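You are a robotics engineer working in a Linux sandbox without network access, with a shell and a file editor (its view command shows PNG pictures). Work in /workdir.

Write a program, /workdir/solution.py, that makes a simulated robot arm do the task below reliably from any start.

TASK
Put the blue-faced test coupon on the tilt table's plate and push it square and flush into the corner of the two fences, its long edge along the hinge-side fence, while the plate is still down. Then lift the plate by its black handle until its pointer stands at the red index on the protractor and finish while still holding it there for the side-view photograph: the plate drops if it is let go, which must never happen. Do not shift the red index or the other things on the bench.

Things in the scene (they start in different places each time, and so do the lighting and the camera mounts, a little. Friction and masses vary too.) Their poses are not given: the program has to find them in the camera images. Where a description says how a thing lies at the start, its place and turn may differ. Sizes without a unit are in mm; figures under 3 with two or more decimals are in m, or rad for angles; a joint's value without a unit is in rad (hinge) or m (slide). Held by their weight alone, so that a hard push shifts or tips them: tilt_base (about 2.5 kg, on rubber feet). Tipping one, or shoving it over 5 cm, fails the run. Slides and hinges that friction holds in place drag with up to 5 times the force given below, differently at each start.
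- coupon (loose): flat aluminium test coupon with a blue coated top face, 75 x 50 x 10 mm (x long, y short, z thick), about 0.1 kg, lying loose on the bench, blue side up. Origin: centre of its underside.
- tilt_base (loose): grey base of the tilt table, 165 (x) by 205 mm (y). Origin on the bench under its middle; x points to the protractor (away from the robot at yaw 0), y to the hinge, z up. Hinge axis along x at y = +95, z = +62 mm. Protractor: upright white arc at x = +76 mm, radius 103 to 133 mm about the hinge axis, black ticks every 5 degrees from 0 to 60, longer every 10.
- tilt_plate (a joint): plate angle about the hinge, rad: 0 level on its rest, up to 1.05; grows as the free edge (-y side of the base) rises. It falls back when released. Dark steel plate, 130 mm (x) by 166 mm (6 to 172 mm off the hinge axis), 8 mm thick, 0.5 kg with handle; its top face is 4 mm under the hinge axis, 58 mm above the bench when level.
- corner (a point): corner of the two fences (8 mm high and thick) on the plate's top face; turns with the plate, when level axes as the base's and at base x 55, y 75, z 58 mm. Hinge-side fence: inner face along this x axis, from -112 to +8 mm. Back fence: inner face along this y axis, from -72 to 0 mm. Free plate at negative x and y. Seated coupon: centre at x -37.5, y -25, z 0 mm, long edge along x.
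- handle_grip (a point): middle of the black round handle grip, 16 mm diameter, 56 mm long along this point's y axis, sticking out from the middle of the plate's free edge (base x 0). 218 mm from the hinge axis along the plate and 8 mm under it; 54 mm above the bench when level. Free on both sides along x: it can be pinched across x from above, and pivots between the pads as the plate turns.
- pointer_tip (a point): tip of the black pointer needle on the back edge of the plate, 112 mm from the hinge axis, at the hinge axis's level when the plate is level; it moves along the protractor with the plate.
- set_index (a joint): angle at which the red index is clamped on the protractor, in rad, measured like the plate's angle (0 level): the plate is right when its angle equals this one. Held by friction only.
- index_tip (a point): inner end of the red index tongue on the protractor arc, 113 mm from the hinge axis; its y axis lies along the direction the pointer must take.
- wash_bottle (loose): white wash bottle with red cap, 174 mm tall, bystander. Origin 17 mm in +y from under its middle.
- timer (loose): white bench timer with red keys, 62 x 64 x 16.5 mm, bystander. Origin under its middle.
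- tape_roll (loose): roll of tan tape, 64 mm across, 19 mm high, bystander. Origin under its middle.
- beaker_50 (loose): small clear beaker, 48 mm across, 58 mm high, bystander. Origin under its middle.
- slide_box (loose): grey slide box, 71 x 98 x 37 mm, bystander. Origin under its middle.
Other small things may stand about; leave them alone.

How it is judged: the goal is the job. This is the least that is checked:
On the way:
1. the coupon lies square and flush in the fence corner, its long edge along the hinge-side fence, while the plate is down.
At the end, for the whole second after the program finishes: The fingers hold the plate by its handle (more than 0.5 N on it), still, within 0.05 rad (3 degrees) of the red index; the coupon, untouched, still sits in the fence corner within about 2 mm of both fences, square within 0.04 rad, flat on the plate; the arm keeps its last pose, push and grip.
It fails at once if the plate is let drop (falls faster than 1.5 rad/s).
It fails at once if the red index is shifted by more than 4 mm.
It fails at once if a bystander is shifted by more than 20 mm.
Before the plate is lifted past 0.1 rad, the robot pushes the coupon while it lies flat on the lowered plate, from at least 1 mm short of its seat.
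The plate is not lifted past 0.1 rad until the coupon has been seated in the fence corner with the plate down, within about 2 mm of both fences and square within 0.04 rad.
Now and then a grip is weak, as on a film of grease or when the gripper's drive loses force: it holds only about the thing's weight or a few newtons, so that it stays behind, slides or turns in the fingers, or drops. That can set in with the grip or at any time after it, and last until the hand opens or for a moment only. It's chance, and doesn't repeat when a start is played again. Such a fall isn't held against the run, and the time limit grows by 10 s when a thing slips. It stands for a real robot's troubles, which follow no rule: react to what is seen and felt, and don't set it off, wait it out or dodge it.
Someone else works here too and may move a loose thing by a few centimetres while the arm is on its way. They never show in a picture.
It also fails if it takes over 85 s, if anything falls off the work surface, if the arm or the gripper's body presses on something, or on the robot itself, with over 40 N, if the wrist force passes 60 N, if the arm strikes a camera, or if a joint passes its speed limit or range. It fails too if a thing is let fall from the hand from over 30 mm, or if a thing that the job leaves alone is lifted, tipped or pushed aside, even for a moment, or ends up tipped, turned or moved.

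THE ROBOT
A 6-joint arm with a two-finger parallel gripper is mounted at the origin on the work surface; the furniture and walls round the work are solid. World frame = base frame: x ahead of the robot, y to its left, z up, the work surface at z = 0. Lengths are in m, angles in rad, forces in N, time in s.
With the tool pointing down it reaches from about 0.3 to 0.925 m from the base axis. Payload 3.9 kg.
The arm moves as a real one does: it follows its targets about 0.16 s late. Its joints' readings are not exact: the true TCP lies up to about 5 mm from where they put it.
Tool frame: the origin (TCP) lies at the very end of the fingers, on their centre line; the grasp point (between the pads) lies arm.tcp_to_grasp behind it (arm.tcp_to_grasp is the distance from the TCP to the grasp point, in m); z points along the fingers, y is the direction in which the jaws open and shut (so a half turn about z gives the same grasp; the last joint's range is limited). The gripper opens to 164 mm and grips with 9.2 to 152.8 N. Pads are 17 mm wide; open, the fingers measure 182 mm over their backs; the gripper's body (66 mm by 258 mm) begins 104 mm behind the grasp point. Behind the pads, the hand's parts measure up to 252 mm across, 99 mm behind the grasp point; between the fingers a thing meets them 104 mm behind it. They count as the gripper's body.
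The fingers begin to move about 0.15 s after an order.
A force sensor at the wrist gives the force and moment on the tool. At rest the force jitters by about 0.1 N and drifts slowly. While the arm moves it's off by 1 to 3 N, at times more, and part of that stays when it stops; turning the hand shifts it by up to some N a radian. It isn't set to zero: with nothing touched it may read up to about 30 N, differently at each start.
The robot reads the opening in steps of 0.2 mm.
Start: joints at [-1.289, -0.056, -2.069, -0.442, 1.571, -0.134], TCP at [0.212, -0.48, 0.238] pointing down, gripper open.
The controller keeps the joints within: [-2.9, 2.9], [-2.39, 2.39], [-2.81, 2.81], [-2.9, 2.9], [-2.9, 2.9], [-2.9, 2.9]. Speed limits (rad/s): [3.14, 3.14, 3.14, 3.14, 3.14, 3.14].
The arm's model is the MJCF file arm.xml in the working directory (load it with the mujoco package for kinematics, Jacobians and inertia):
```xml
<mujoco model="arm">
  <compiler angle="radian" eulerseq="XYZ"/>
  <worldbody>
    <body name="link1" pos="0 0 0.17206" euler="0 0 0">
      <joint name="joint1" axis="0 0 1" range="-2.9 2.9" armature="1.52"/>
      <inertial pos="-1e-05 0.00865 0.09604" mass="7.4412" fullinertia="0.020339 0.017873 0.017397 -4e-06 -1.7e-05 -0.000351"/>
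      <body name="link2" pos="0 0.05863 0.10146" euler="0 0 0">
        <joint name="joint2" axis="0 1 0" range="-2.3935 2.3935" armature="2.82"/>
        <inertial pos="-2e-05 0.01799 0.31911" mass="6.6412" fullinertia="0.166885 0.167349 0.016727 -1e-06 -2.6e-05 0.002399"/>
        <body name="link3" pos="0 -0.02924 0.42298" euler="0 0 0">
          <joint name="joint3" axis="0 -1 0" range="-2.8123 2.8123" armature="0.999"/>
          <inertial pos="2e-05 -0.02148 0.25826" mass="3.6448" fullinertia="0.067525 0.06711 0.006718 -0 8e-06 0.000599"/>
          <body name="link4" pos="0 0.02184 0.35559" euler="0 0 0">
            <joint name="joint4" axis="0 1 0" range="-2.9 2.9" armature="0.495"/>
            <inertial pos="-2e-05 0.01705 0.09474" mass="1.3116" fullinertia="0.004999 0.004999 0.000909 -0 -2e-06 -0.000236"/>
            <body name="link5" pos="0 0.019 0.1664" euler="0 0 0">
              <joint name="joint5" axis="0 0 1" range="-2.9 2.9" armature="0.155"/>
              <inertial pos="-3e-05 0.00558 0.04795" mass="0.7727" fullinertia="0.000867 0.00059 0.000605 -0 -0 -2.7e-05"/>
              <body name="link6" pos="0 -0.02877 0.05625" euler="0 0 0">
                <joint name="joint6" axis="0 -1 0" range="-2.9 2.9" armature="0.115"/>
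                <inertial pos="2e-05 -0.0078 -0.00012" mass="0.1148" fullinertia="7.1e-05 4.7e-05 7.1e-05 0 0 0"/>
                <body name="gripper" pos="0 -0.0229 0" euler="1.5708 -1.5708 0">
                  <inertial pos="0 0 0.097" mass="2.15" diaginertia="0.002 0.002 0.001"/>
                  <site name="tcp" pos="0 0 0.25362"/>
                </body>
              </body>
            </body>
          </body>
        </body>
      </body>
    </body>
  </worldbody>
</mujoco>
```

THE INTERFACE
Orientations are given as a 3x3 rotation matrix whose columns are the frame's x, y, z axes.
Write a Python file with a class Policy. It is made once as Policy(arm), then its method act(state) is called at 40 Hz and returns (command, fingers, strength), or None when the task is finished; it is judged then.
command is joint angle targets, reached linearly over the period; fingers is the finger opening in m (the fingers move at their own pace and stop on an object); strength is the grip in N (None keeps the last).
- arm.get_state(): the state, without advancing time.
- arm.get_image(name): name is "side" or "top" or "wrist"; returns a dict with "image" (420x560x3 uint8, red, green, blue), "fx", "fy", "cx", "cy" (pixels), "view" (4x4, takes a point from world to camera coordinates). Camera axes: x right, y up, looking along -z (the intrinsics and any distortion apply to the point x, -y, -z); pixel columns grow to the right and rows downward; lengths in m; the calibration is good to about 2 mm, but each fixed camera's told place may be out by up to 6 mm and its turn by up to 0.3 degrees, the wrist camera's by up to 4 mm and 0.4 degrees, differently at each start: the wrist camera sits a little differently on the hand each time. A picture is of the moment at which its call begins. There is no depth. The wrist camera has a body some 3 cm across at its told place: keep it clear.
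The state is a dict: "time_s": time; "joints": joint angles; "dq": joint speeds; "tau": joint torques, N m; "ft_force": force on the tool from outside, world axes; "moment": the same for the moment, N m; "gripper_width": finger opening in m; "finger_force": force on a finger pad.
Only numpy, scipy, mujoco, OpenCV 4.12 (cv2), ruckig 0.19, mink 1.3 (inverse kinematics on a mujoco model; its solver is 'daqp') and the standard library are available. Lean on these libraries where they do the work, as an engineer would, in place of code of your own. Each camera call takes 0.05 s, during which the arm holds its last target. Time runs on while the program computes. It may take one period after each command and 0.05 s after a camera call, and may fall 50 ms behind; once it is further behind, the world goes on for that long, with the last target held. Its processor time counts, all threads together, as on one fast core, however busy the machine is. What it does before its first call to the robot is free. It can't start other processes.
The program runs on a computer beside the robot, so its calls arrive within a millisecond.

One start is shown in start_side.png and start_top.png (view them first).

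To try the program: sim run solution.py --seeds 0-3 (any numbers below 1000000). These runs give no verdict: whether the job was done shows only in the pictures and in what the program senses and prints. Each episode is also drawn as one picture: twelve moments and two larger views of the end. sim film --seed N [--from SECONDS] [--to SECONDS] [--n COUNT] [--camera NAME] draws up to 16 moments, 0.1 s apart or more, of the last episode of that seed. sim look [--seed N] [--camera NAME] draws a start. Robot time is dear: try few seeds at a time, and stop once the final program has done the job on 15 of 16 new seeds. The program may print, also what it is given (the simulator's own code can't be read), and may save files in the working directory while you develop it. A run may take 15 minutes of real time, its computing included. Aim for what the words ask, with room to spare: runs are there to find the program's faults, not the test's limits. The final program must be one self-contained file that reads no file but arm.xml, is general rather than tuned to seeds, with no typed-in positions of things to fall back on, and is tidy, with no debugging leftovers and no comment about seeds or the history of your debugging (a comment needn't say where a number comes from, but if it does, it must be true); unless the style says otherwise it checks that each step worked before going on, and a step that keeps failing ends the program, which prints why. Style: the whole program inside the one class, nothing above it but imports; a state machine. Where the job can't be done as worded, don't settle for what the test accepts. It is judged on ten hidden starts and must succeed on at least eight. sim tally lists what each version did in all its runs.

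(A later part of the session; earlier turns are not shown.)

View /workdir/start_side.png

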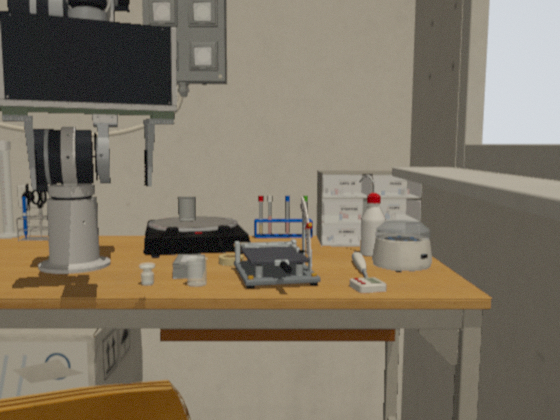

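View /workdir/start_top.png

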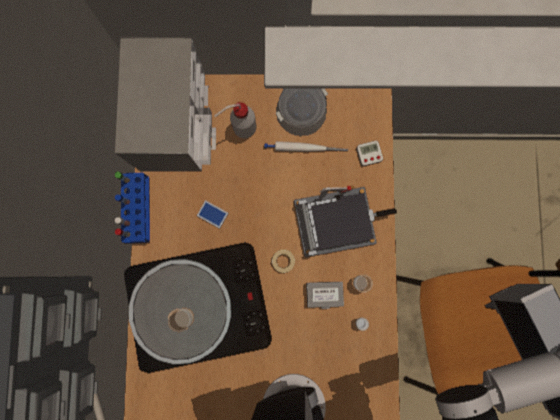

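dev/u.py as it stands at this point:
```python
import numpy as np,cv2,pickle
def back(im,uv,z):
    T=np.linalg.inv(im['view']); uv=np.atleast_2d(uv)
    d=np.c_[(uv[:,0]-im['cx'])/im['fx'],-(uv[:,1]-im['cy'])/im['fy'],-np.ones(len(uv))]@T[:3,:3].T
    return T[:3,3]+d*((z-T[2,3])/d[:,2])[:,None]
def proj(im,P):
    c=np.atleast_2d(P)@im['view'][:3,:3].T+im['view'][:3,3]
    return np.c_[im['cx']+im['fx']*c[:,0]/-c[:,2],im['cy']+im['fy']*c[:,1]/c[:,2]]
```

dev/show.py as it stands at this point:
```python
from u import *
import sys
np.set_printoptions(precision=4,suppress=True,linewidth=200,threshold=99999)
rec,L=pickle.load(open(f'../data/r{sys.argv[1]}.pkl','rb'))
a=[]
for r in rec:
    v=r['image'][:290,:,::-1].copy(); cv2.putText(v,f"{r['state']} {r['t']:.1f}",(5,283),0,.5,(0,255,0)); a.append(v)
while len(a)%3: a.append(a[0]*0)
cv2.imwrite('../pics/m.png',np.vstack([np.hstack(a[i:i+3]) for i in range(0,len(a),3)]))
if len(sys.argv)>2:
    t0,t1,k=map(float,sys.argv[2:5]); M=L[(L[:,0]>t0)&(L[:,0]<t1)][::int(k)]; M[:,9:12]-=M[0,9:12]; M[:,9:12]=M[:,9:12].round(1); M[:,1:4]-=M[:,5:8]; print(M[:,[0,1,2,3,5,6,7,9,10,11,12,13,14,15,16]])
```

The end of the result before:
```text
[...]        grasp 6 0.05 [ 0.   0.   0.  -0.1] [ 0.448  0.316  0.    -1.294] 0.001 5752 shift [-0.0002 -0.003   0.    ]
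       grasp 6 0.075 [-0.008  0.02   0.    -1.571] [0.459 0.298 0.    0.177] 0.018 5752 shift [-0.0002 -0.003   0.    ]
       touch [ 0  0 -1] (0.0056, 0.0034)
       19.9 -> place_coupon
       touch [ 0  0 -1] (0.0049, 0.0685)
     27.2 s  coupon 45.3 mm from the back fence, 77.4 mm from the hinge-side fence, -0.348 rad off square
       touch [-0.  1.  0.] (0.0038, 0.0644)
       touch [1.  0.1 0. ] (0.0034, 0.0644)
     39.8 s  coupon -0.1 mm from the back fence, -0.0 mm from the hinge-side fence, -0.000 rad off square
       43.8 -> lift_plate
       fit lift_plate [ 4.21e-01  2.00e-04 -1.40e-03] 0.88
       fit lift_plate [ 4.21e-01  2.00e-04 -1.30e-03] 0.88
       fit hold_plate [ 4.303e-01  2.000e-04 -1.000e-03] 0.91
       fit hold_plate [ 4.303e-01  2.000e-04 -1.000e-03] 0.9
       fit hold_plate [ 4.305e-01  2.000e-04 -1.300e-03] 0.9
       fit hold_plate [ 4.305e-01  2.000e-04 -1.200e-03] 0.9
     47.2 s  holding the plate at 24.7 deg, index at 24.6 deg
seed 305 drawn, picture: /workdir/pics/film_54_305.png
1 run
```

```bash
cd /workdir/dev; python - <<'E'
from u import *
import glob
np.set_printoptions(precision=4,suppress=True,linewidth=200,threshold=99999)
for f in sorted(glob.glob('../data/r*.pkl')):
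    rec,L=pickle.load(open(f,'rb')); F=L[:,13]
    for k in range(10,len(L)-8):
        if F[k-8:k].min()>17 and F[k]<.85*F[k-1] and F[k+7]>15: print(f[9:15],round(L[k,0],2),L[k,7].round(3),F[k-1:k+7].round(1),L[[k-1,k+1,k+7],12])
E
cd ..; sim run solution.py --seeds 400-407
```

```text
131883 14.89 0.066 [18.  13.4  7.7  6.3 18.8 18.  18.  18. ] [0.0498 0.0499 0.0487]
606769 14.51 0.009 [18.  1.  1.  1.  1. 18. 18. 18.] [0.0498 0.0498 0.0498]
606769 26.86 0.009 [18.  1.  1. 18. 18. 18. 18. 18.] [0.0498 0.0498 0.0498]
606769 28.63 0.13 [18.  11.   9.3 18.3 18.  18.  18.  18. ] [0.0498 0.0499 0.0491]
606769 48.06 0.098 [35.  2.  2.  2.  2. 35. 35. 35.] [0.0152 0.0152 0.0152]
606769 59.71 0.098 [35.  2.  2.  2.  2. 35. 35. 35.] [0.0152 0.0152 0.0152]
760678 24.68 0.069 [18.3 10.3 18.1 18.  18.  18.  18.  18. ] [0.0747 0.0747 0.0747]
seed 400: ran (40.62 s, 0.49 s of it while the program computed)
  peaks (forces smoothed over 0.04 s; joint_speed as a share of its limit): {'wrist_N': 17.92, 'joint_speed': 0.55}
  printed:
      5.9 s  index at 39.9 deg
     21.2 s  coupon 15.7 mm from the back fence, 30.6 mm from the hinge-side fence, -0.006 rad off square
     31.0 s  coupon -0.0 mm from the back fence, -0.0 mm from the hinge-side fence, -0.001 rad off square
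     39.3 s  holding the plate at 39.9 deg, index at 39.9 deg
seed 401: ran (46.31 s, 0.51 s of it while the program computed)
  peaks (forces smoothed over 0.04 s; joint_speed as a share of its limit): {'wrist_N': 17.03, 'joint_speed': 0.52}; upsets: ['coupon was moved 19 mm at 10.4 s']
  printed:
      6.0 s  index at 33.7 deg
     11.4 s  grasp_coupon: the coupon has moved
     27.2 s  coupon 15.4 mm from the back fence, 30.8 mm from the hinge-side fence, -0.001 rad off square
     37.0 s  coupon 0.1 mm from the back fence, -0.1 mm from the hinge-side fence, 0.001 rad off square
     45.0 s  holding the plate at 33.7 deg, index at 33.7 deg
seed 402: ran (43.41 s, 0.51 s of it while the program computed)
  peaks (forces smoothed over 0.04 s; joint_speed as a share of its limit): {'wrist_N': 12.87, 'joint_speed': 0.56}; upsets: ['coupon was moved 20 mm at 7.2 s']
  printed:
      5.8 s  index at 30.0 deg
     24.6 s  coupon 15.9 mm from the back fence, 30.5 mm from the hinge-side fence, -0.005 rad off square
     34.3 s  coupon 0.1 mm from the back fence, -0.0 mm from the hinge-side fence, 0.000 rad off square
     42.1 s  holding the plate at 30.0 deg, index at 30.0 deg
seed 403: ran (39.82 s, 0.49 s of it while the program computed)
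  peaks (forces smoothed over 0.04 s; joint_speed as a share of its limit): {'wrist_N': 12.26, 'joint_speed': 0.63}; upsets: ['coupon was moved 28 mm at 7.6 s']
  printed:
      6.0 s  index at 22.3 deg
     21.4 s  coupon 15.1 mm from the back fence, 30.2 mm from the hinge-side fence, -0.036 rad off square
     31.2 s  coupon -0.1 mm from the back fence, -0.0 mm from the hinge-side fence, -0.002 rad off square
     38.5 s  holding the plate at 22.3 deg, index at 22.3 deg
seed 404: ran (50.4 s, 1.05 s of it while the program computed)
  peaks (forces smoothed over 0.04 s; joint_speed as a share of its limit): {'wrist_N': 15.66, 'joint_speed': 0.54}; upsets: ['coupon was moved 27 mm at 13.6 s']
  printed:
      5.9 s  index at 24.1 deg
     14.6 s  grasp_coupon: the coupon has moved
     31.4 s  coupon 13.6 mm from the back fence, 30.8 mm from the hinge-side fence, 0.001 rad off square
     41.1 s  coupon 0.0 mm from the back fence, -0.1 mm from the hinge-side fence, -0.001 rad off square
     49.1 s  holding the plate at 24.1 deg, index at 24.1 deg
seed 405: ran (40.93 s, 0.51 s of it while the program computed)
  peaks (forces smoothed over 0.04 s; joint_speed as a share of its limit): {'wrist_N': 14.01, 'joint_speed': 0.63}
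  printed:
      6.0 s  index at 24.6 deg
     22.0 s  coupon 11.9 mm from the back fence, 30.9 mm from the hinge-side fence, 0.002 rad off square
     31.6 s  coupon -0.0 mm from the back fence, -0.0 mm from the hinge-side fence, -0.000 rad off square
     39.6 s  holding the plate at 24.6 deg, index at 24.6 deg
seed 406: ran (40.16 s, 0.51 s of it while the program computed)
  peaks (forces smoothed over 0.04 s; joint_speed as a share of its limit): {'wrist_N': 15.27, 'joint_speed': 0.67}
  printed:
      5.9 s  index at 35.8 deg
     21.2 s  coupon 13.8 mm from the back fence, 30.2 mm from the hinge-side fence, 0.002 rad off square
     30.8 s  coupon 0.1 mm from the back fence, -0.0 mm from the hinge-side fence, 0.000 rad off square
     38.9 s  holding the plate at 35.8 deg, index at 35.8 deg
seed 407: ran (40.25 s, 0.53 s of it while the program computed)
  peaks (forces smoothed over 0.04 s; joint_speed as a share of its limit): {'wrist_N': 17.67, 'joint_speed': 0.53}
  printed:
      5.9 s  index at 26.4 deg
     21.7 s  coupon 16.5 mm from the back fence, 30.6 mm from the hinge-side fence, 0.001 rad off square
     31.4 s  coupon -0.1 mm from the back fence, -0.0 mm from the hinge-side fence, -0.000 rad off square
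     39.0 s  holding the plate at 26.4 deg, index at 26.4 deg
seed 400 drawn, picture: /workdir/pics/film_62_400.png
seed 401 drawn, picture: /workdir/pics/film_62_401.png
seed 402 drawn, picture: /workdir/pics/film_62_402.png
seed 403 drawn, picture: /workdir/pics/film_62_403.png
seed 404 drawn, picture: /workdir/pics/film_62_404.png
seed 405 drawn, picture: /workdir/pics/film_62_405.png
seed 406 drawn, picture: /workdir/pics/film_62_406.png
seed 407 drawn, picture: /workdir/pics/film_62_407.png
8 run
```

```bash
cd /workdir; sim run solution.py --seeds 408-415 | tee /tmp/b; python - <<'E'
import cv2,glob,numpy as np
a=[];b=[]
for s in range(400,416):
    I=cv2.imread(sorted(glob.glob(f'pics/film_*_{s}.png'))[-1]); v=cv2.resize(I[675:915,200:560],None,fx=1.3,fy=1.3,interpolation=cv2.INTER_CUBIC); cv2.putText(v,str(s),(5,300),0,.7,(0,255,0),2); a.append(v)
    b.append(cv2.resize(I[745:1035,720:1080],None,fx=1.3,fy=1.1))
cv2.imwrite('pics/m.png',np.vstack([np.hstack(a[i:i+4]) for i in range(0,16,4)])); cv2.imwrite('pics/m2.png',np.vstack([np.hstack(b[i:i+4]) for i in range(0,16,4)]))
E
sim tally
```

View /workdir/pics/m.png

View /workdir/pics/m2.png

```text
seed 408: ran (52.85 s, 1.32 s of it while the program computed)
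  peaks (forces smoothed over 0.04 s; joint_speed as a share of its limit): {'wrist_N': 12.22, 'joint_speed': 0.57}; upsets: ['coupon was moved 26 mm at 7.5 s']
  printed:
      5.7 s  index at 42.6 deg
     30.5 s  coupon 45.6 mm from the back fence, 77.6 mm from the hinge-side fence, -0.426 rad off square
     43.0 s  coupon -0.1 mm from the back fence, -0.0 mm from the hinge-side fence, 0.001 rad off square
     51.5 s  holding the plate at 42.6 deg, index at 42.6 deg
seed 409: ran (54.09 s, 1.52 s of it while the program computed)
  peaks (forces smoothed over 0.04 s; joint_speed as a share of its limit): {'wrist_N': 26.1, 'joint_speed': 0.53}
  printed:
      6.0 s  index at 33.8 deg
     24.6 s  inspect: unexpected contact
     32.3 s  coupon 46.5 mm from the back fence, 78.3 mm from the hinge-side fence, -0.356 rad off square
     44.8 s  coupon 0.1 mm from the back fence, -0.1 mm from the hinge-side fence, -0.001 rad off square
     52.8 s  holding the plate at 33.8 deg, index at 33.8 deg
seed 410: ran (43.23 s, 0.53 s of it while the program computed)
  peaks (forces smoothed over 0.04 s; joint_speed as a share of its limit): {'wrist_N': 11.75, 'joint_speed': 0.55}
  printed:
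      5.9 s  index at 38.1 deg
     23.9 s  coupon 13.5 mm from the back fence, 30.6 mm from the hinge-side fence, -0.005 rad off square
     33.7 s  coupon -0.0 mm from the back fence, -0.1 mm from the hinge-side fence, -0.000 rad off square
     41.9 s  holding the plate at 38.1 deg, index at 38.1 deg
seed 411: ran (47.49 s, 0.52 s of it while the program computed)
  peaks (forces smoothed over 0.04 s; joint_speed as a share of its limit): {'wrist_N': 14.37, 'joint_speed': 0.54}; upsets: ['coupon was moved 29 mm at 10.3 s']
  printed:
      6.0 s  index at 37.6 deg
     11.2 s  grasp_coupon: the coupon has moved
     27.8 s  coupon 14.5 mm from the back fence, 30.9 mm from the hinge-side fence, -0.003 rad off square
     37.4 s  coupon -0.0 mm from the back fence, -0.1 mm from the hinge-side fence, -0.000 rad off square
     46.2 s  holding the plate at 37.6 deg, index at 37.6 deg
seed 412: ran (40.75 s, 0.5 s of it while the program computed)
  peaks (forces smoothed over 0.04 s; joint_speed as a share of its limit): {'wrist_N': 16.8, 'joint_speed': 0.56}
  printed:
      5.8 s  index at 38.3 deg
     20.9 s  coupon 15.8 mm from the back fence, 30.5 mm from the hinge-side fence, -0.002 rad off square
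     30.6 s  coupon -0.1 mm from the back fence, -0.0 mm from the hinge-side fence, -0.000 rad off square
     39.5 s  holding the plate at 38.3 deg, index at 38.3 deg
seed 413: ran (45.02 s, 0.49 s of it while the program computed)
  peaks (forces smoothed over 0.04 s; joint_speed as a share of its limit): {'wrist_N': 15.87, 'joint_speed': 0.56}; upsets: ['coupon was moved 29 mm at 9.6 s']
  printed:
      5.7 s  index at 30.7 deg
     10.7 s  grasp_coupon: the coupon has moved
     26.2 s  coupon 15.3 mm from the back fence, 30.6 mm from the hinge-side fence, -0.006 rad off square
     35.9 s  coupon -0.1 mm from the back fence, -0.1 mm from the hinge-side fence, -0.001 rad off square
     43.7 s  holding the plate at 30.7 deg, index at 30.7 deg
seed 414: ran (40.83 s, 0.53 s of it while the program computed)
  peaks (forces smoothed over 0.04 s; joint_speed as a share of its limit): {'wrist_N': 13.58, 'joint_speed': 0.65}
  printed:
      5.9 s  index at 34.5 deg
     21.9 s  coupon 12.0 mm from the back fence, 30.4 mm from the hinge-side fence, -0.007 rad off square
     31.6 s  coupon -0.1 mm from the back fence, -0.0 mm from the hinge-side fence, -0.002 rad off square
     39.5 s  holding the plate at 34.5 deg, index at 34.5 deg
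seed 415: ran (41.04 s, 0.52 s of it while the program computed)
  peaks (forces smoothed over 0.04 s; joint_speed as a share of its limit): {'wrist_N': 15.63, 'joint_speed': 0.55}
  printed:
      5.9 s  index at 41.3 deg
     21.5 s  coupon 13.4 mm from the back fence, 30.8 mm from the hinge-side fence, -0.001 rad off square
     31.3 s  coupon 0.1 mm from the back fence, -0.1 mm from the hinge-side fence, -0.001 rad off square
     39.7 s  holding the plate at 41.3 deg, index at 41.3 deg
seed 408 drawn, picture: /workdir/pics/film_70_408.png
seed 409 drawn, picture: /workdir/pics/film_70_409.png
seed 410 drawn, picture: /workdir/pics/film_70_410.png
seed 411 drawn, picture: /workdir/pics/film_70_411.png
seed 412 drawn, picture: /workdir/pics/film_70_412.png
seed 413 drawn, picture: /workdir/pics/film_70_413.png
seed 414 drawn, picture: /workdir/pics/film_70_414.png
seed 415 drawn, picture: /workdir/pics/film_70_415.png
8 run
versions 1-3: 6 runs
version 4, dev/traced.py: 4 runs, on seeds 9-11,15; peak wrist force 15 N, highest fall 13 mm, largest shift of a thing to be left alone 4 mm
version 5, dev/traced.py: 8 runs, on seeds 9,15,20-25; peak wrist force 47 N, highest fall 0 mm, largest shift of a thing to be left alone 1 mm
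version 6, dev/traced.py: 8 runs, on seeds 9,23,26-31; peak wrist force 15 N, highest fall 0 mm, largest shift of a thing to be left alone 10 mm
version 7, dev/injected.py: 1 runs, on seeds 0; peak wrist force 19 N, highest fall 0 mm, largest shift of a thing to be left alone 1 mm
version 8, dev/traced.py: 2 runs, on seeds 15,26; peak wrist force 15 N, highest fall 0 mm, largest shift of a thing to be left alone 0 mm
version 9, dev/injected.py: 1 runs, on seeds 32; peak wrist force 17 N, highest fall 0 mm, largest shift of a thing to be left alone 0 mm
version 10, solution.py: 8 runs, on seeds 100-107; peak wrist force 15 N, highest fall 0 mm, largest shift of a thing to be left alone 1 mm
version 11, dev/traced.py: 2 runs, on seeds 102,104; peak wrist force 15 N, highest fall 0 mm, largest shift of a thing to be left alone 1 mm
version 12, solution.py: 10 runs, on seeds 102,104,300-307; peak wrist force 35 N, highest fall 0 mm, largest shift of a thing to be left alone 0 mm
version 13, dev/injected.py: 2 runs, on seeds 301,305; peak wrist force 33 N, highest fall 0 mm, largest shift of a thing to be left alone 0 mm
version 14, dev/traced.py: 2 runs, on seeds 301,305; peak wrist force 15 N, highest fall 1 mm, largest shift of a thing to be left alone 0 mm
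version 15, solution.py as it stands: 16 runs, on seeds 400-415; peak wrist force 26 N, highest fall 0 mm, largest shift of a thing to be left alone 2 mm
```

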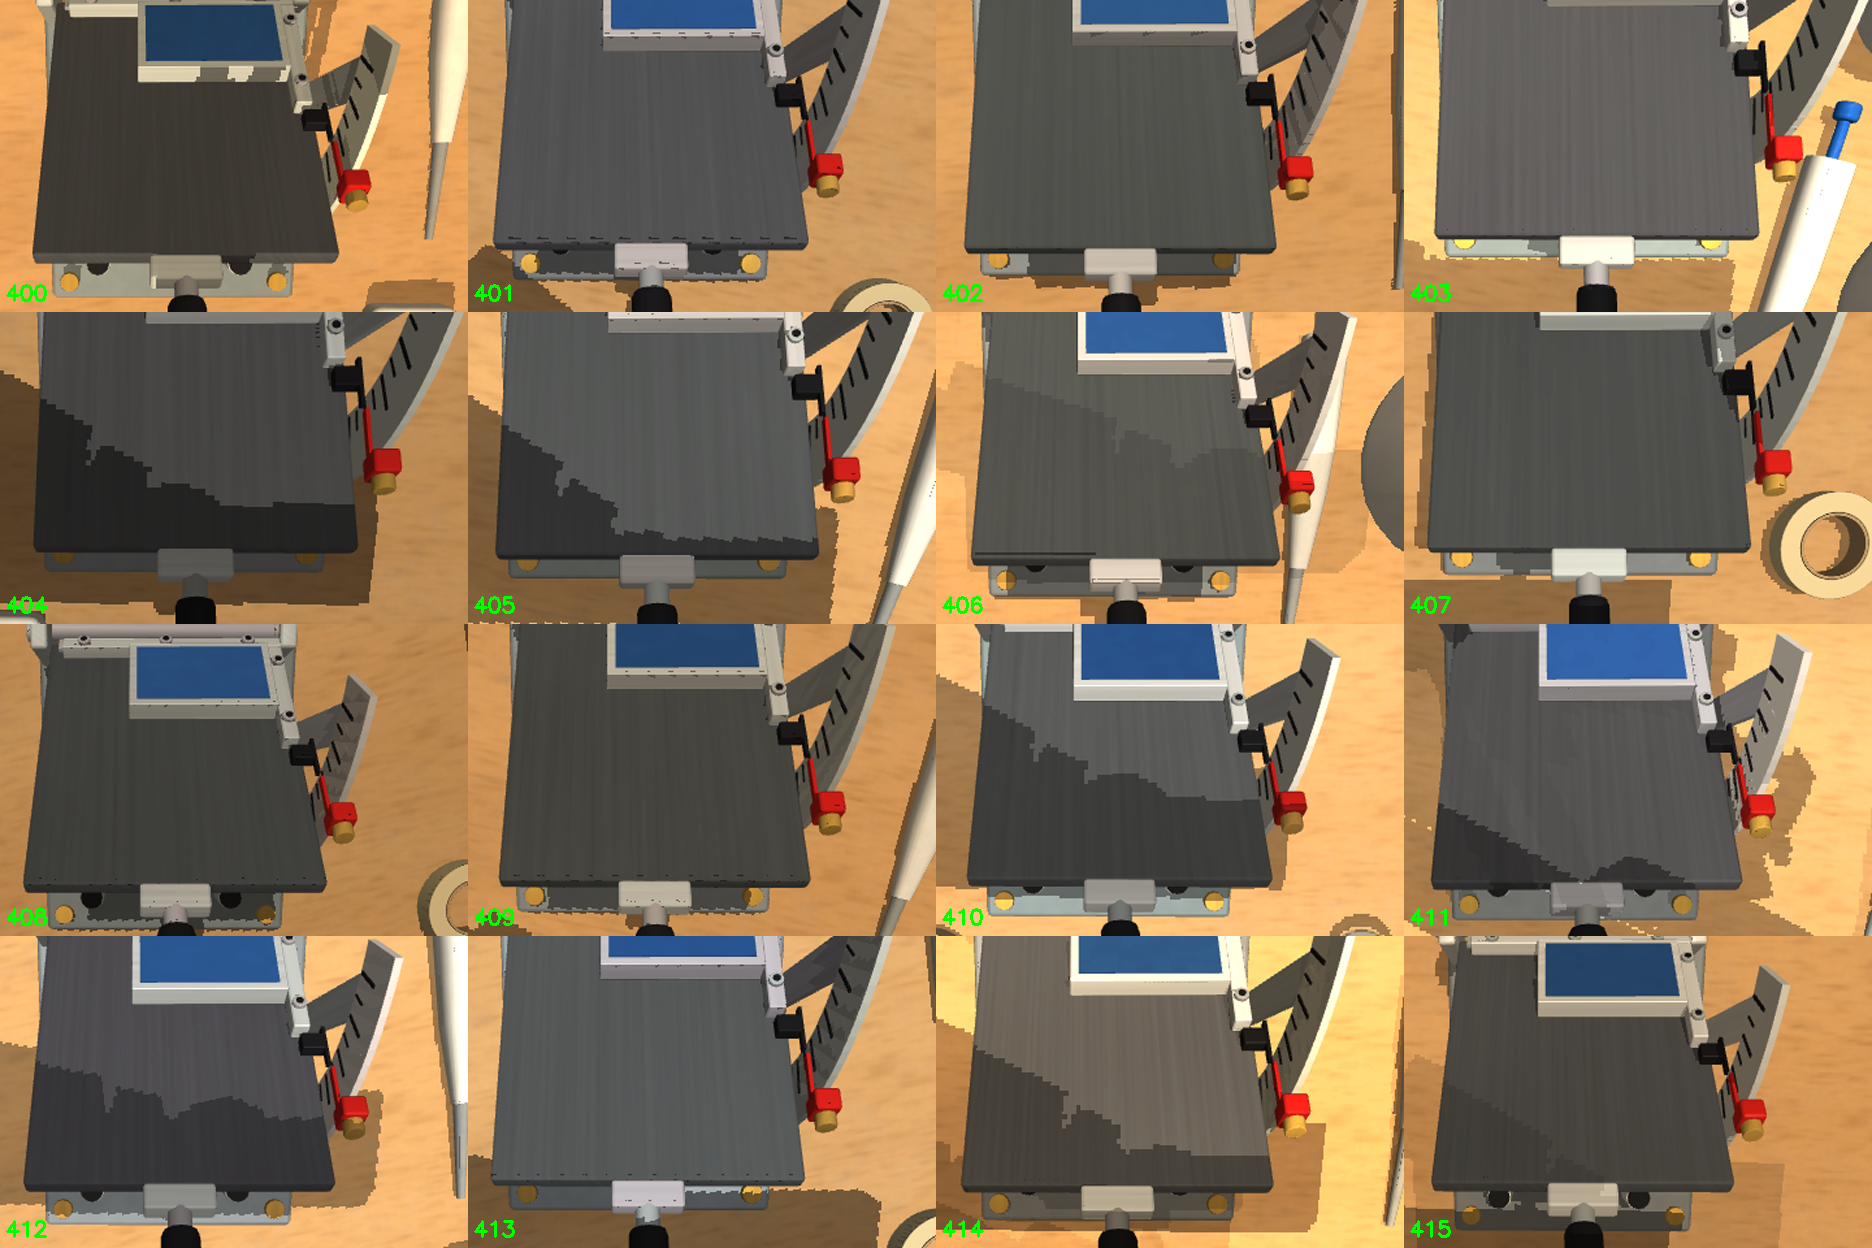

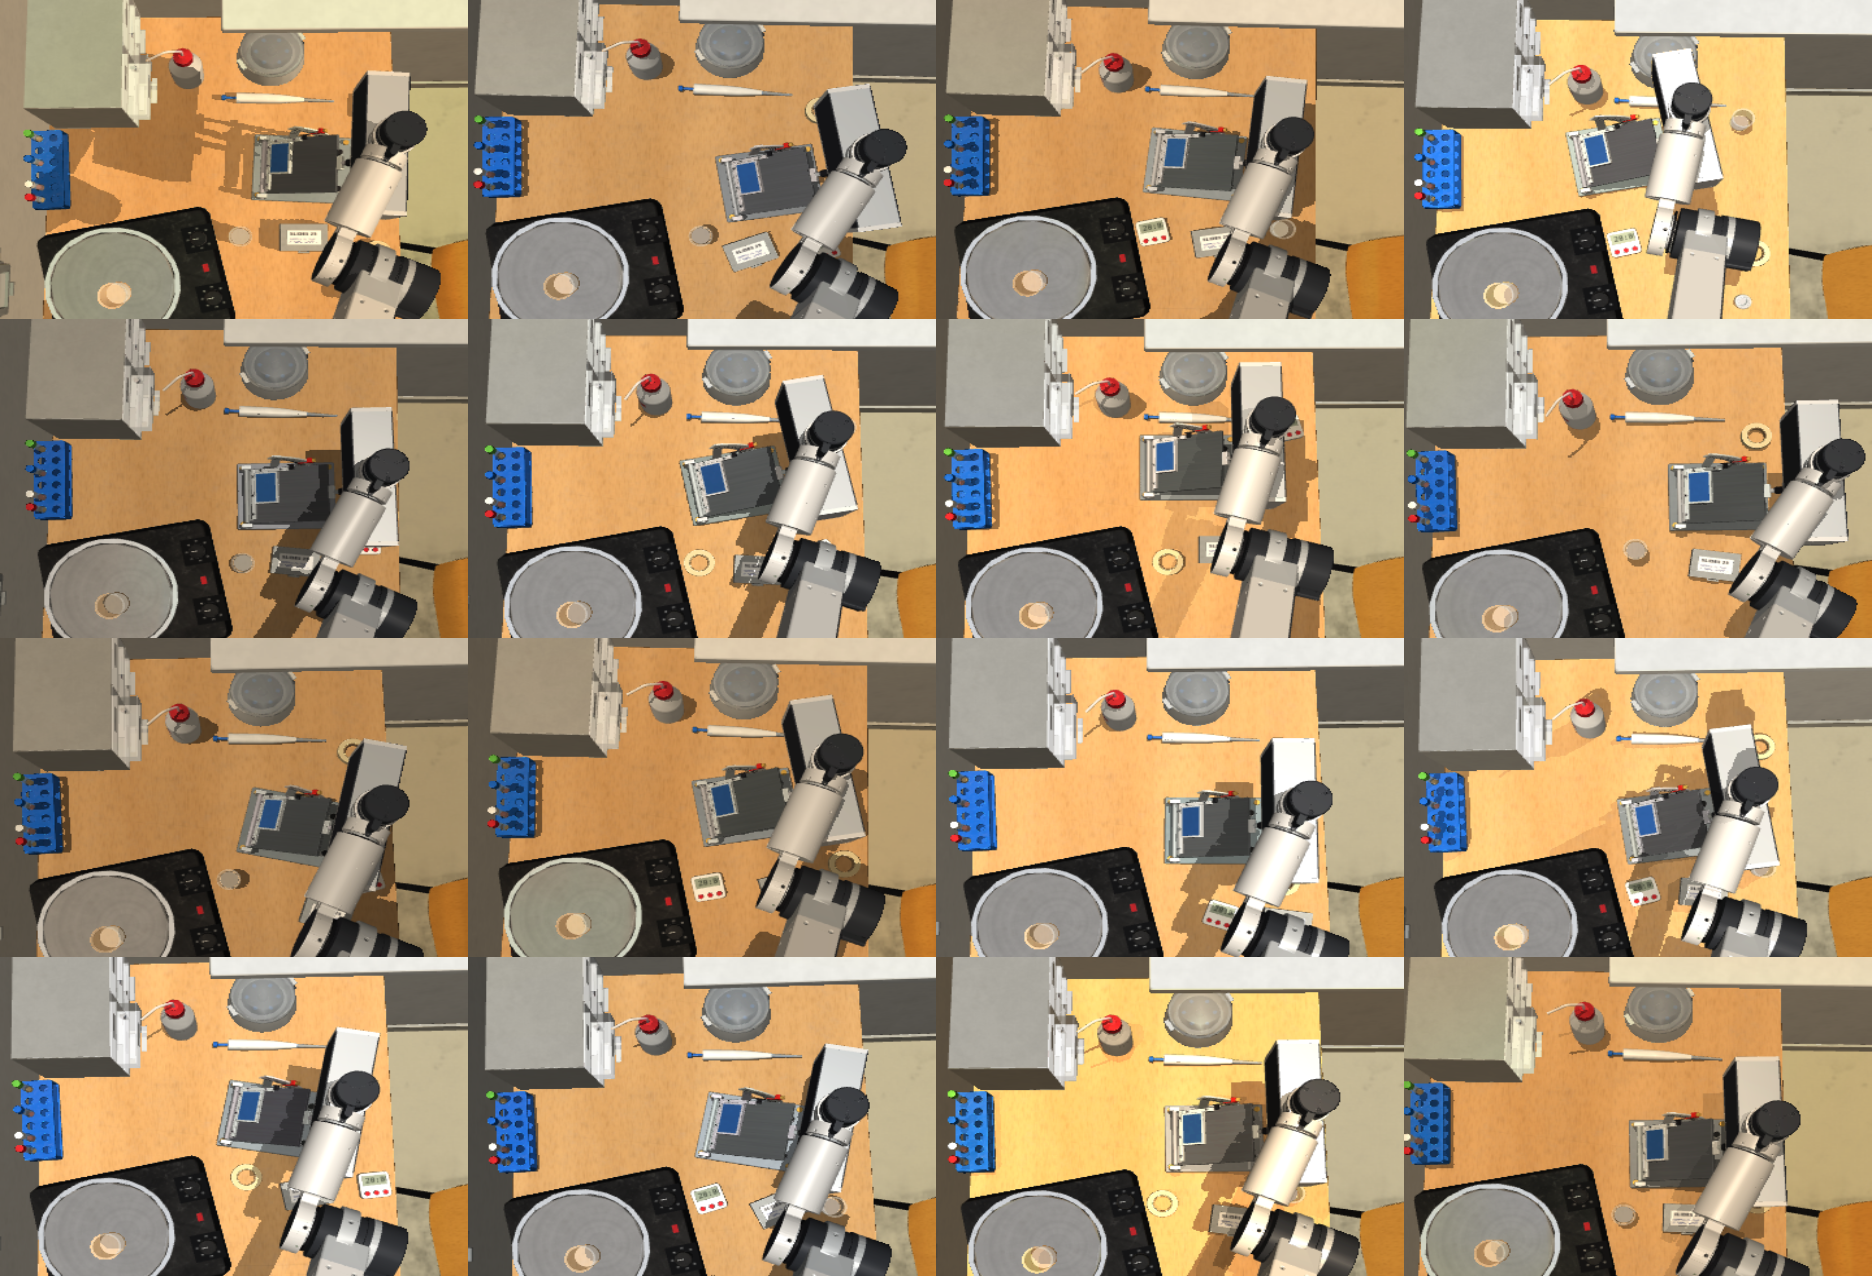

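```bash
cd /workdir; sim film --seed 409 --from 23.6 --to 24.6 --n 6 --camera top; sim film --seed 409 --from 23.6 --to 24.6 --n 6 --camera side; sim tally dev/traced.py | head -20; ls pics | grep -E "film_(19|20|26)_"; python - <<'E'
import cv2,glob,numpy as np,os
f=sorted(glob.glob('pics/part_*_409.png'),key=os.path.getmtime); a=[cv2.imread(x) for x in f]; print(a[0].shape); cv2.imwrite('pics/m.png',np.vstack(a))
E
```

View /workdir/pics/m.png

```text
picture: /workdir/pics/part_3_409.png
picture: /workdir/pics/part_4_409.png
versions 1-3: 6 runs
version 4, dev/traced.py: 4 runs, on seeds 9-11,15; peak wrist force 15 N, highest fall 13 mm, largest shift of a thing to be left alone 4 mm
version 5, dev/traced.py: 8 runs, on seeds 9,15,20-25; peak wrist force 47 N, highest fall 0 mm, largest shift of a thing to be left alone 1 mm
version 6, dev/traced.py: 8 runs, on seeds 9,23,26-31; peak wrist force 15 N, highest fall 0 mm, largest shift of a thing to be left alone 10 mm
version 7, dev/injected.py: 1 runs, on seeds 0; peak wrist force 19 N, highest fall 0 mm, largest shift of a thing to be left alone 1 mm
version 8, dev/traced.py: 2 runs, on seeds 15,26; peak wrist force 15 N, highest fall 0 mm, largest shift of a thing to be left alone 0 mm
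version 9, dev/injected.py: 1 runs, on seeds 32; peak wrist force 17 N, highest fall 0 mm, largest shift of a thing to be left alone 0 mm
version 10, solution.py: 8 runs, on seeds 100-107; peak wrist force 15 N, highest fall 0 mm, largest shift of a thing to be left alone 1 mm
version 11, dev/traced.py: 2 runs, on seeds 102,104; peak wrist force 15 N, highest fall 0 mm, largest shift of a thing to be left alone 1 mm
version 12, solution.py: 10 runs, on seeds 102,104,300-307; peak wrist force 35 N, highest fall 0 mm, largest shift of a thing to be left alone 0 mm
version 13, dev/injected.py: 2 runs, on seeds 301,305; peak wrist force 33 N, highest fall 0 mm, largest shift of a thing to be left alone 0 mm
version 14, dev/traced.py as it stands: 2 runs, on seeds 301,305; peak wrist force 15 N, highest fall 1 mm, largest shift of a thing to be left alone 0 mm
version 15, solution.py: 16 runs, on seeds 400-415; peak wrist force 26 N, highest fall 0 mm, largest shift of a thing to be left alone 2 mm
film_19_23.png
film_20_9.png
film_26_26.png
film_26_27.png
film_26_28.png
film_26_29.png
film_26_30.png
film_26_31.png
(600, 1200, 3)
```

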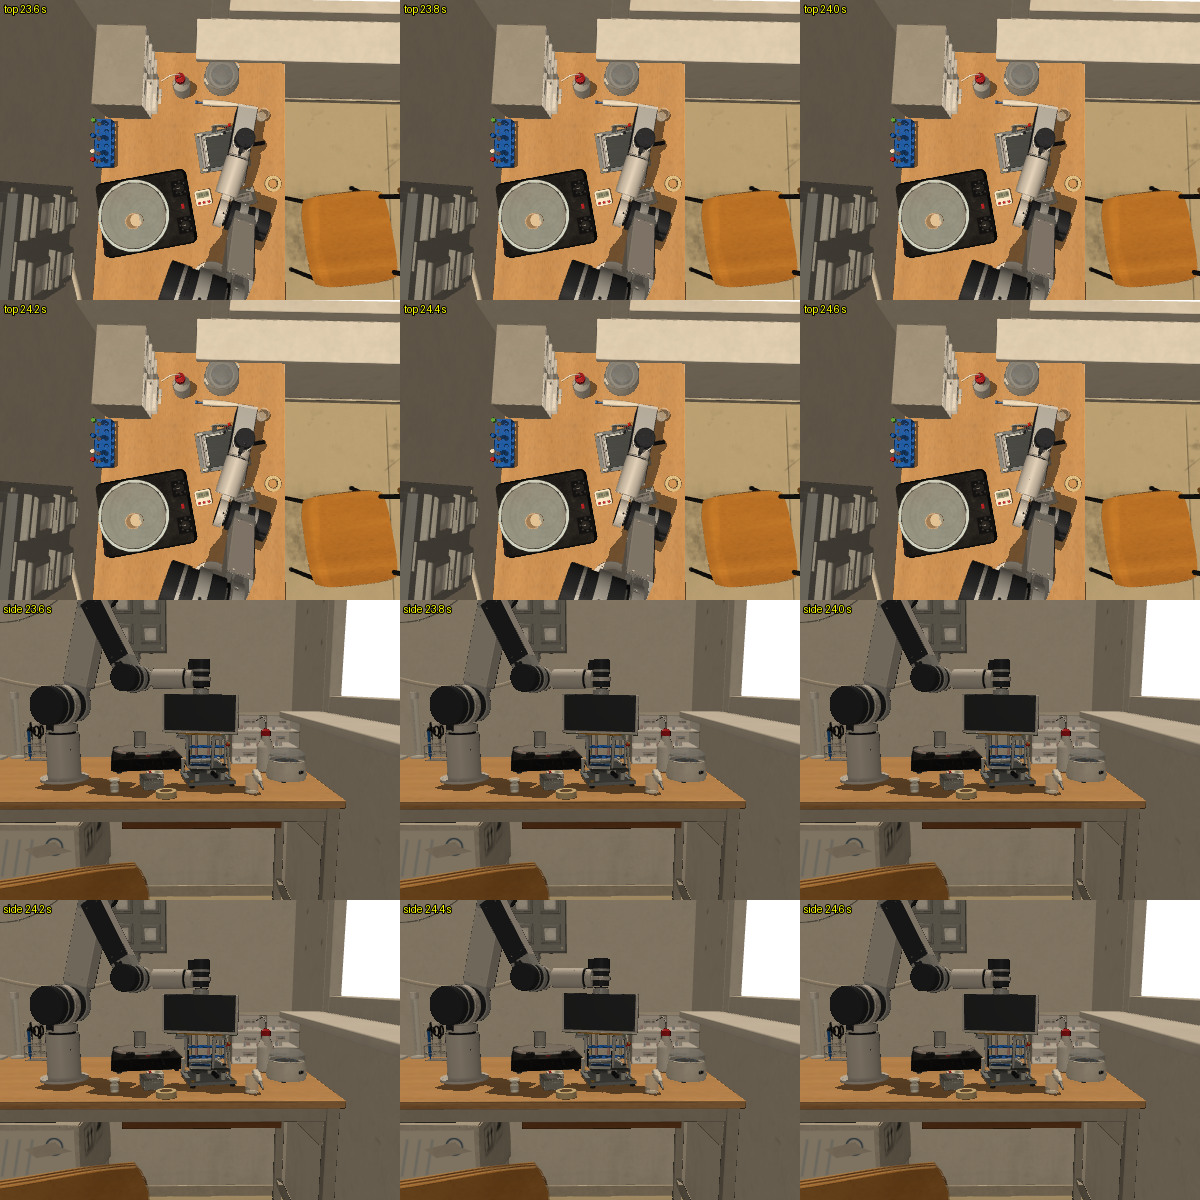

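```bash
cd /workdir; cat > dev/inj.py <<'E'

_B2=Policy
class Policy(_B2):
    def enter(s,n):
        super().enter('done' if n in('search','push_coupon') else n)
E
cat solution.py dev/tail.py dev/inj.py > dev/injected.py; sim run dev/injected.py --seeds 409 | tee /tmp/a; cd dev; python show.py $(grep tag /tmp/a | awk '{print $2}') 22.9 24.7 2 | cut -c1-125; python - <<'E'
import cv2,numpy as np
a=[cv2.imread(f'../pics/{f}') for f in ('film_26_26.png','film_29_26.png','film_26_30.png','film_19_23.png')]
cv2.imwrite('../pics/m2.png',np.hstack([cv2.resize(x[720:960,700:940],None,fx=2,fy=2,interpolation=cv2.INTER_CUBIC) for x in a]))
E
```

View /workdir/pics/m2.png

```text
seed 409: ran (26.79 s, 0.99 s of it while the program computed)
  peaks (forces smoothed over 0.04 s; joint_speed as a share of its limit): {'wrist_N': 17.46, 'joint_speed': 0.52}
  printed:
    tag 148902
      6.0 s  index at 33.8 deg
       grasp 3 0.05 [-0.024 -0.     0.     0.   ] [0.489 0.183 0.    1.477] 0.011 3197 shift [ 0.0034 -0.0032  0.    ]
       grasp 5 0.05 [-0.024  0.     0.     0.2  ] [0.492 0.182 0.    1.278] 0.004 4605 shift [ 0.0034 -0.0032  0.    ]
       grasp 5 0.075 [ 0.     0.     0.    -1.571] [ 0.485  0.159  0.    -0.093] 0.025 4605 shift [ 0.0034 -0.0032  0.    ]
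       touch [ 0  0 -1] (0.0059, 0.0031)
       18.2 -> place_coupon
       touch [ 0  0 -1] (0.0072, 0.0659)
     25.4 s  coupon 46.2 mm from the back fence, 78.9 mm from the hinge-side fence, -0.353 rad off square
seed 409 drawn, picture: /workdir/pics/film_71_409.png
1 run
[[22.9167 -0.0001  0.     -0.0012  0.5056 -0.0755  0.0662  0.      0.      0.      0.0746 17.9994  0.      0.      0.    ]
 [22.9667 -0.0003  0.0001 -0.0013  0.5057 -0.0756  0.066  -0.1    -0.1     0.7     0.0746 17.9997  0.      0.      0.    ]
 [23.0167 -0.0004  0.0001  0.0004  0.5058 -0.0756  0.0658 -0.5    -0.1     2.3     0.0746 17.9997  0.      0.      0.    ]
 [23.0667 -0.0004  0.0001  0.0005  0.5059 -0.0756  0.0657 -0.8    -0.      3.1     0.0746 17.9995  0.      0.      0.    ]
 [23.1167 -0.0004  0.0001  0.0005  0.5059 -0.0756  0.0658 -0.1    -0.5     2.8     0.0746 17.9996  0.      0.      0.    ]
 [23.1667 -0.0003  0.0001  0.0005  0.5058 -0.0756  0.0658  0.8    -0.7     2.2     0.0746 17.9993  0.      0.      0.    ]
 [23.2167 -0.0002  0.0001  0.0004  0.5056 -0.0755  0.0658  1.     -0.7     2.5     0.0746 17.9988  0.      0.      0.    ]
 [23.2667  0.0001 -0.      0.0005  0.5053 -0.0754  0.0657  0.5    -0.2    -0.8     0.0756  0.      0.      0.      0.    ]
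 [23.3167  0.0004 -0.0001  0.0007  0.505  -0.0754  0.0655  0.3    -0.5    -1.      0.0798  0.      0.      0.      0.    ]
 [23.3667  0.0004 -0.0001  0.0009  0.505  -0.0754  0.0655  0.1    -0.5    -0.3     0.0815  0.      0.      0.      0.    ]
 [23.4167  0.0004 -0.0001  0.002   0.505  -0.0753  0.0656  0.2    -0.4    -0.4     0.0822  0.      0.      0.      0.    ]
 [23.4667  0.0005 -0.0001  0.005   0.505  -0.0753  0.0658  0.6    -0.6    -0.9     0.0825  0.      0.      0.      0.    ]
 [23.5167  0.0007 -0.0002  0.0094  0.5047 -0.0753  0.0661  0.2     0.     -1.2     0.0825  0.      0.      0.      0.    ]
 [23.5667  0.0011 -0.0003  0.0135  0.5043 -0.0751  0.0673  0.3     0.4    -1.9     0.0826  0.      0.      0.      0.    ]
 [23.6167  0.0011 -0.0003  0.0157  0.5043 -0.0751  0.0698  0.1    -0.4    -1.2     0.0826  0.      0.      0.      0.    ]
 [23.6667  0.0009 -0.0003  0.015   0.5045 -0.0752  0.0736 -0.2     0.     -0.8     0.0826  0.      0.      0.      0.    ]
 [23.7167  0.0005 -0.0002  0.0118  0.5049 -0.0753  0.078  -0.4    -0.2    -0.1     0.0826  0.      0.      0.      0.    ]
 [23.7667  0.0003 -0.0001  0.0078  0.5052 -0.0754  0.0822  0.6    -0.6     0.1     0.0826  0.      0.      0.      0.    ]
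 [23.8167 -0.      0.      0.0046  0.5054 -0.0755  0.0854  0.8    -0.7     0.5     0.0826  0.      0.      0.      0.    ]
 [23.8667 -0.0003  0.0002  0.0026  0.5055 -0.0755  0.0876  0.3    -0.8     0.2     0.0826  0.      0.      0.      0.    ]
 [23.9167 -0.0006  0.0006  0.0018  0.5055 -0.0755  0.0887  0.7    -0.9     0.2     0.0826  0.      0.      0.      0.    ]
 [23.9667 -0.0012  0.0013  0.0019  0.5053 -0.0754  0.0893  0.9    -0.8    -0.3     0.0826  0.      0.      0.      0.    ]
 [24.0167 -0.002   0.0024  0.0025  0.5051 -0.0754  0.0897  0.2    -0.3    -1.4     0.0826  0.      0.      0.      0.    ]
 [24.0667 -0.0033  0.0039  0.0031  0.5049 -0.0752  0.0904  0.6    -0.8    -1.1     0.0826  0.      0.      0.      0.    ]
 [24.1167 -0.005   0.0054  0.0037  0.5048 -0.0749  0.0915  0.4    -0.8    -0.      0.0826  0.      0.      0.      0.    ]
 [24.1667 -0.0065  0.0068  0.0045  0.5041 -0.074   0.0926 -0.2    -0.5    -0.3     0.0826  0.      0.      0.      0.    ]
 [24.2167 -0.0077  0.0081  0.0056  0.5029 -0.0727  0.0938  0.6    -0.8    -1.      0.0826  0.      0.      0.      0.    ]
 [24.2667 -0.0088  0.0092  0.0065  0.5012 -0.071   0.0953  0.4    -1.1    -0.8     0.0826  0.      0.      0.      0.    ]
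 [24.3167 -0.0095  0.01    0.0072  0.4993 -0.069   0.0971  0.4    -2.1    -0.4     0.0826  0.      0.      0.      0.    ]
 [24.3667 -0.01    0.0105  0.0076  0.4971 -0.0667  0.0992  0.8    -1.9    -0.4     0.0826  0.      0.      0.      0.    ]
 [24.4167 -0.0103  0.0108  0.0078  0.4947 -0.0641  0.1014  0.9    -2.3    -0.6     0.0826  0.      0.      0.      0.    ]
 [24.4667 -0.0105  0.011   0.0079  0.4923 -0.0615  0.1037  0.8    -1.     -0.2     0.0826  0.      0.      0.      0.    ]
 [24.5167 -0.0106  0.011   0.008   0.4897 -0.0587  0.1061 -1.1    -0.1     0.2     0.0826  0.      0.      0.      0.    ]
 [24.5667 -0.0107  0.0111  0.008   0.4871 -0.0559  0.1086  0.5    -0.5    -2.      0.0826  0.      0.      0.      0.    ]
 [24.6167 -0.0107  0.0111  0.008   0.4844 -0.0531  0.111   0.9    -0.9    -1.3     0.0826  0.      0.      0.      0.    ]
 [24.6667 -0.0106  0.011   0.0079  0.4817 -0.0503  0.1135  0.4    -1.8    -1.4     0.0826  0.      0.      0.      0.    ]]
```

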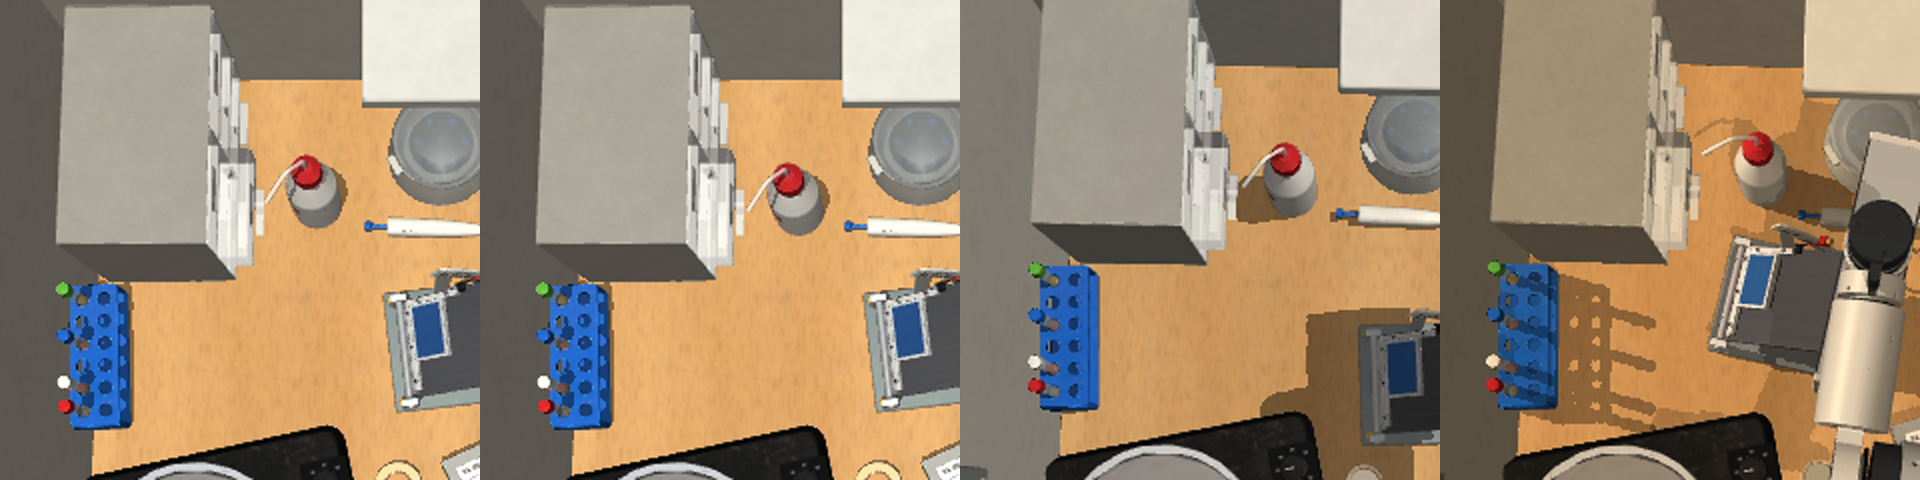

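```bash
cd /workdir/dev; python - <<'E'
from u import *
import sys,glob; sys.path.insert(0,'..')
from solution import Policy
np.set_printoptions(precision=4,suppress=True,linewidth=200)
for tag,ks in (('709041',(3,5)),('173758',(3,5)),('508950',(3,5)),('008627',(5,7))):
    rec,L=pickle.load(open(f'../data/r{tag}.pkl','rb')); P=Policy.__new__(Policy); r=rec[ks[1]+2]
    P.bench_tint=None; P.bench_z=0; P.coupon=P.spot_coupon(rec[0]); P.wall_y=P.spot_wall(rec[0]); P.coupon=r['coupon']; P.index=r['index']; P.camera_in_tool=r['cit']; P.table=r['table']
    ob=np.vstack([P.obstacles(rec[i],rec[i+1]) for i in ks]); b=max((P.plan_grasp(ob,*k) for k in((.05,0),(.075,np.pi/2))),key=lambda p:p['score'])
    pts=ob[(ob[:,0]>.69)&(ob[:,1]<.2)&(ob[:,1]>.08)&(ob[:,2]>.04)]; o=abs((pts[:,:2]-b['pose'][:2])@P.axes(b['pose'][3])[:2,:2])-P.BODY_HALF
    d=np.linalg.norm(np.maximum(o,0),axis=1)+np.minimum(o.max(1),0); print(tag,b['width'],round(b['clearance'],3),'room to any bottle point',np.sort(d)[:3])
rec,L=pickle.load(open('../data/r148902.pkl','rb')); M=L[(L[:,0]>17.5)&(L[:,0]<23.2)]; print(M[:,13].min(),M[M[:,13].argmin(),0],np.unique(M[:,12]))
E
cd ..; head -12 solution.py; grep -n "seed\|open(\|pickle" solution.py; ls
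```

```text
709041 0.05 0.018 room to any bottle point [0.02   0.0201 0.0202]
173758 0.075 0.02 room to any bottle point [0.0179 0.0179 0.0183]
508950 0.075 0.018 room to any bottle point [0.0225 0.0233 0.0233]
008627 0.05 0.001 room to any bottle point [0.0921 0.0927 0.0929]
8.846753239631653 19.4417 [0.0746 0.0747 0.0749]
import itertools

import cv2
import mink
import mujoco
import numpy as np
import ruckig
from scipy.optimize import least_squares
from scipy.spatial.transform import Rotation


class Policy:
arm.xml
data
dev
pics
solution.py
start_side.png
start_top.png
```

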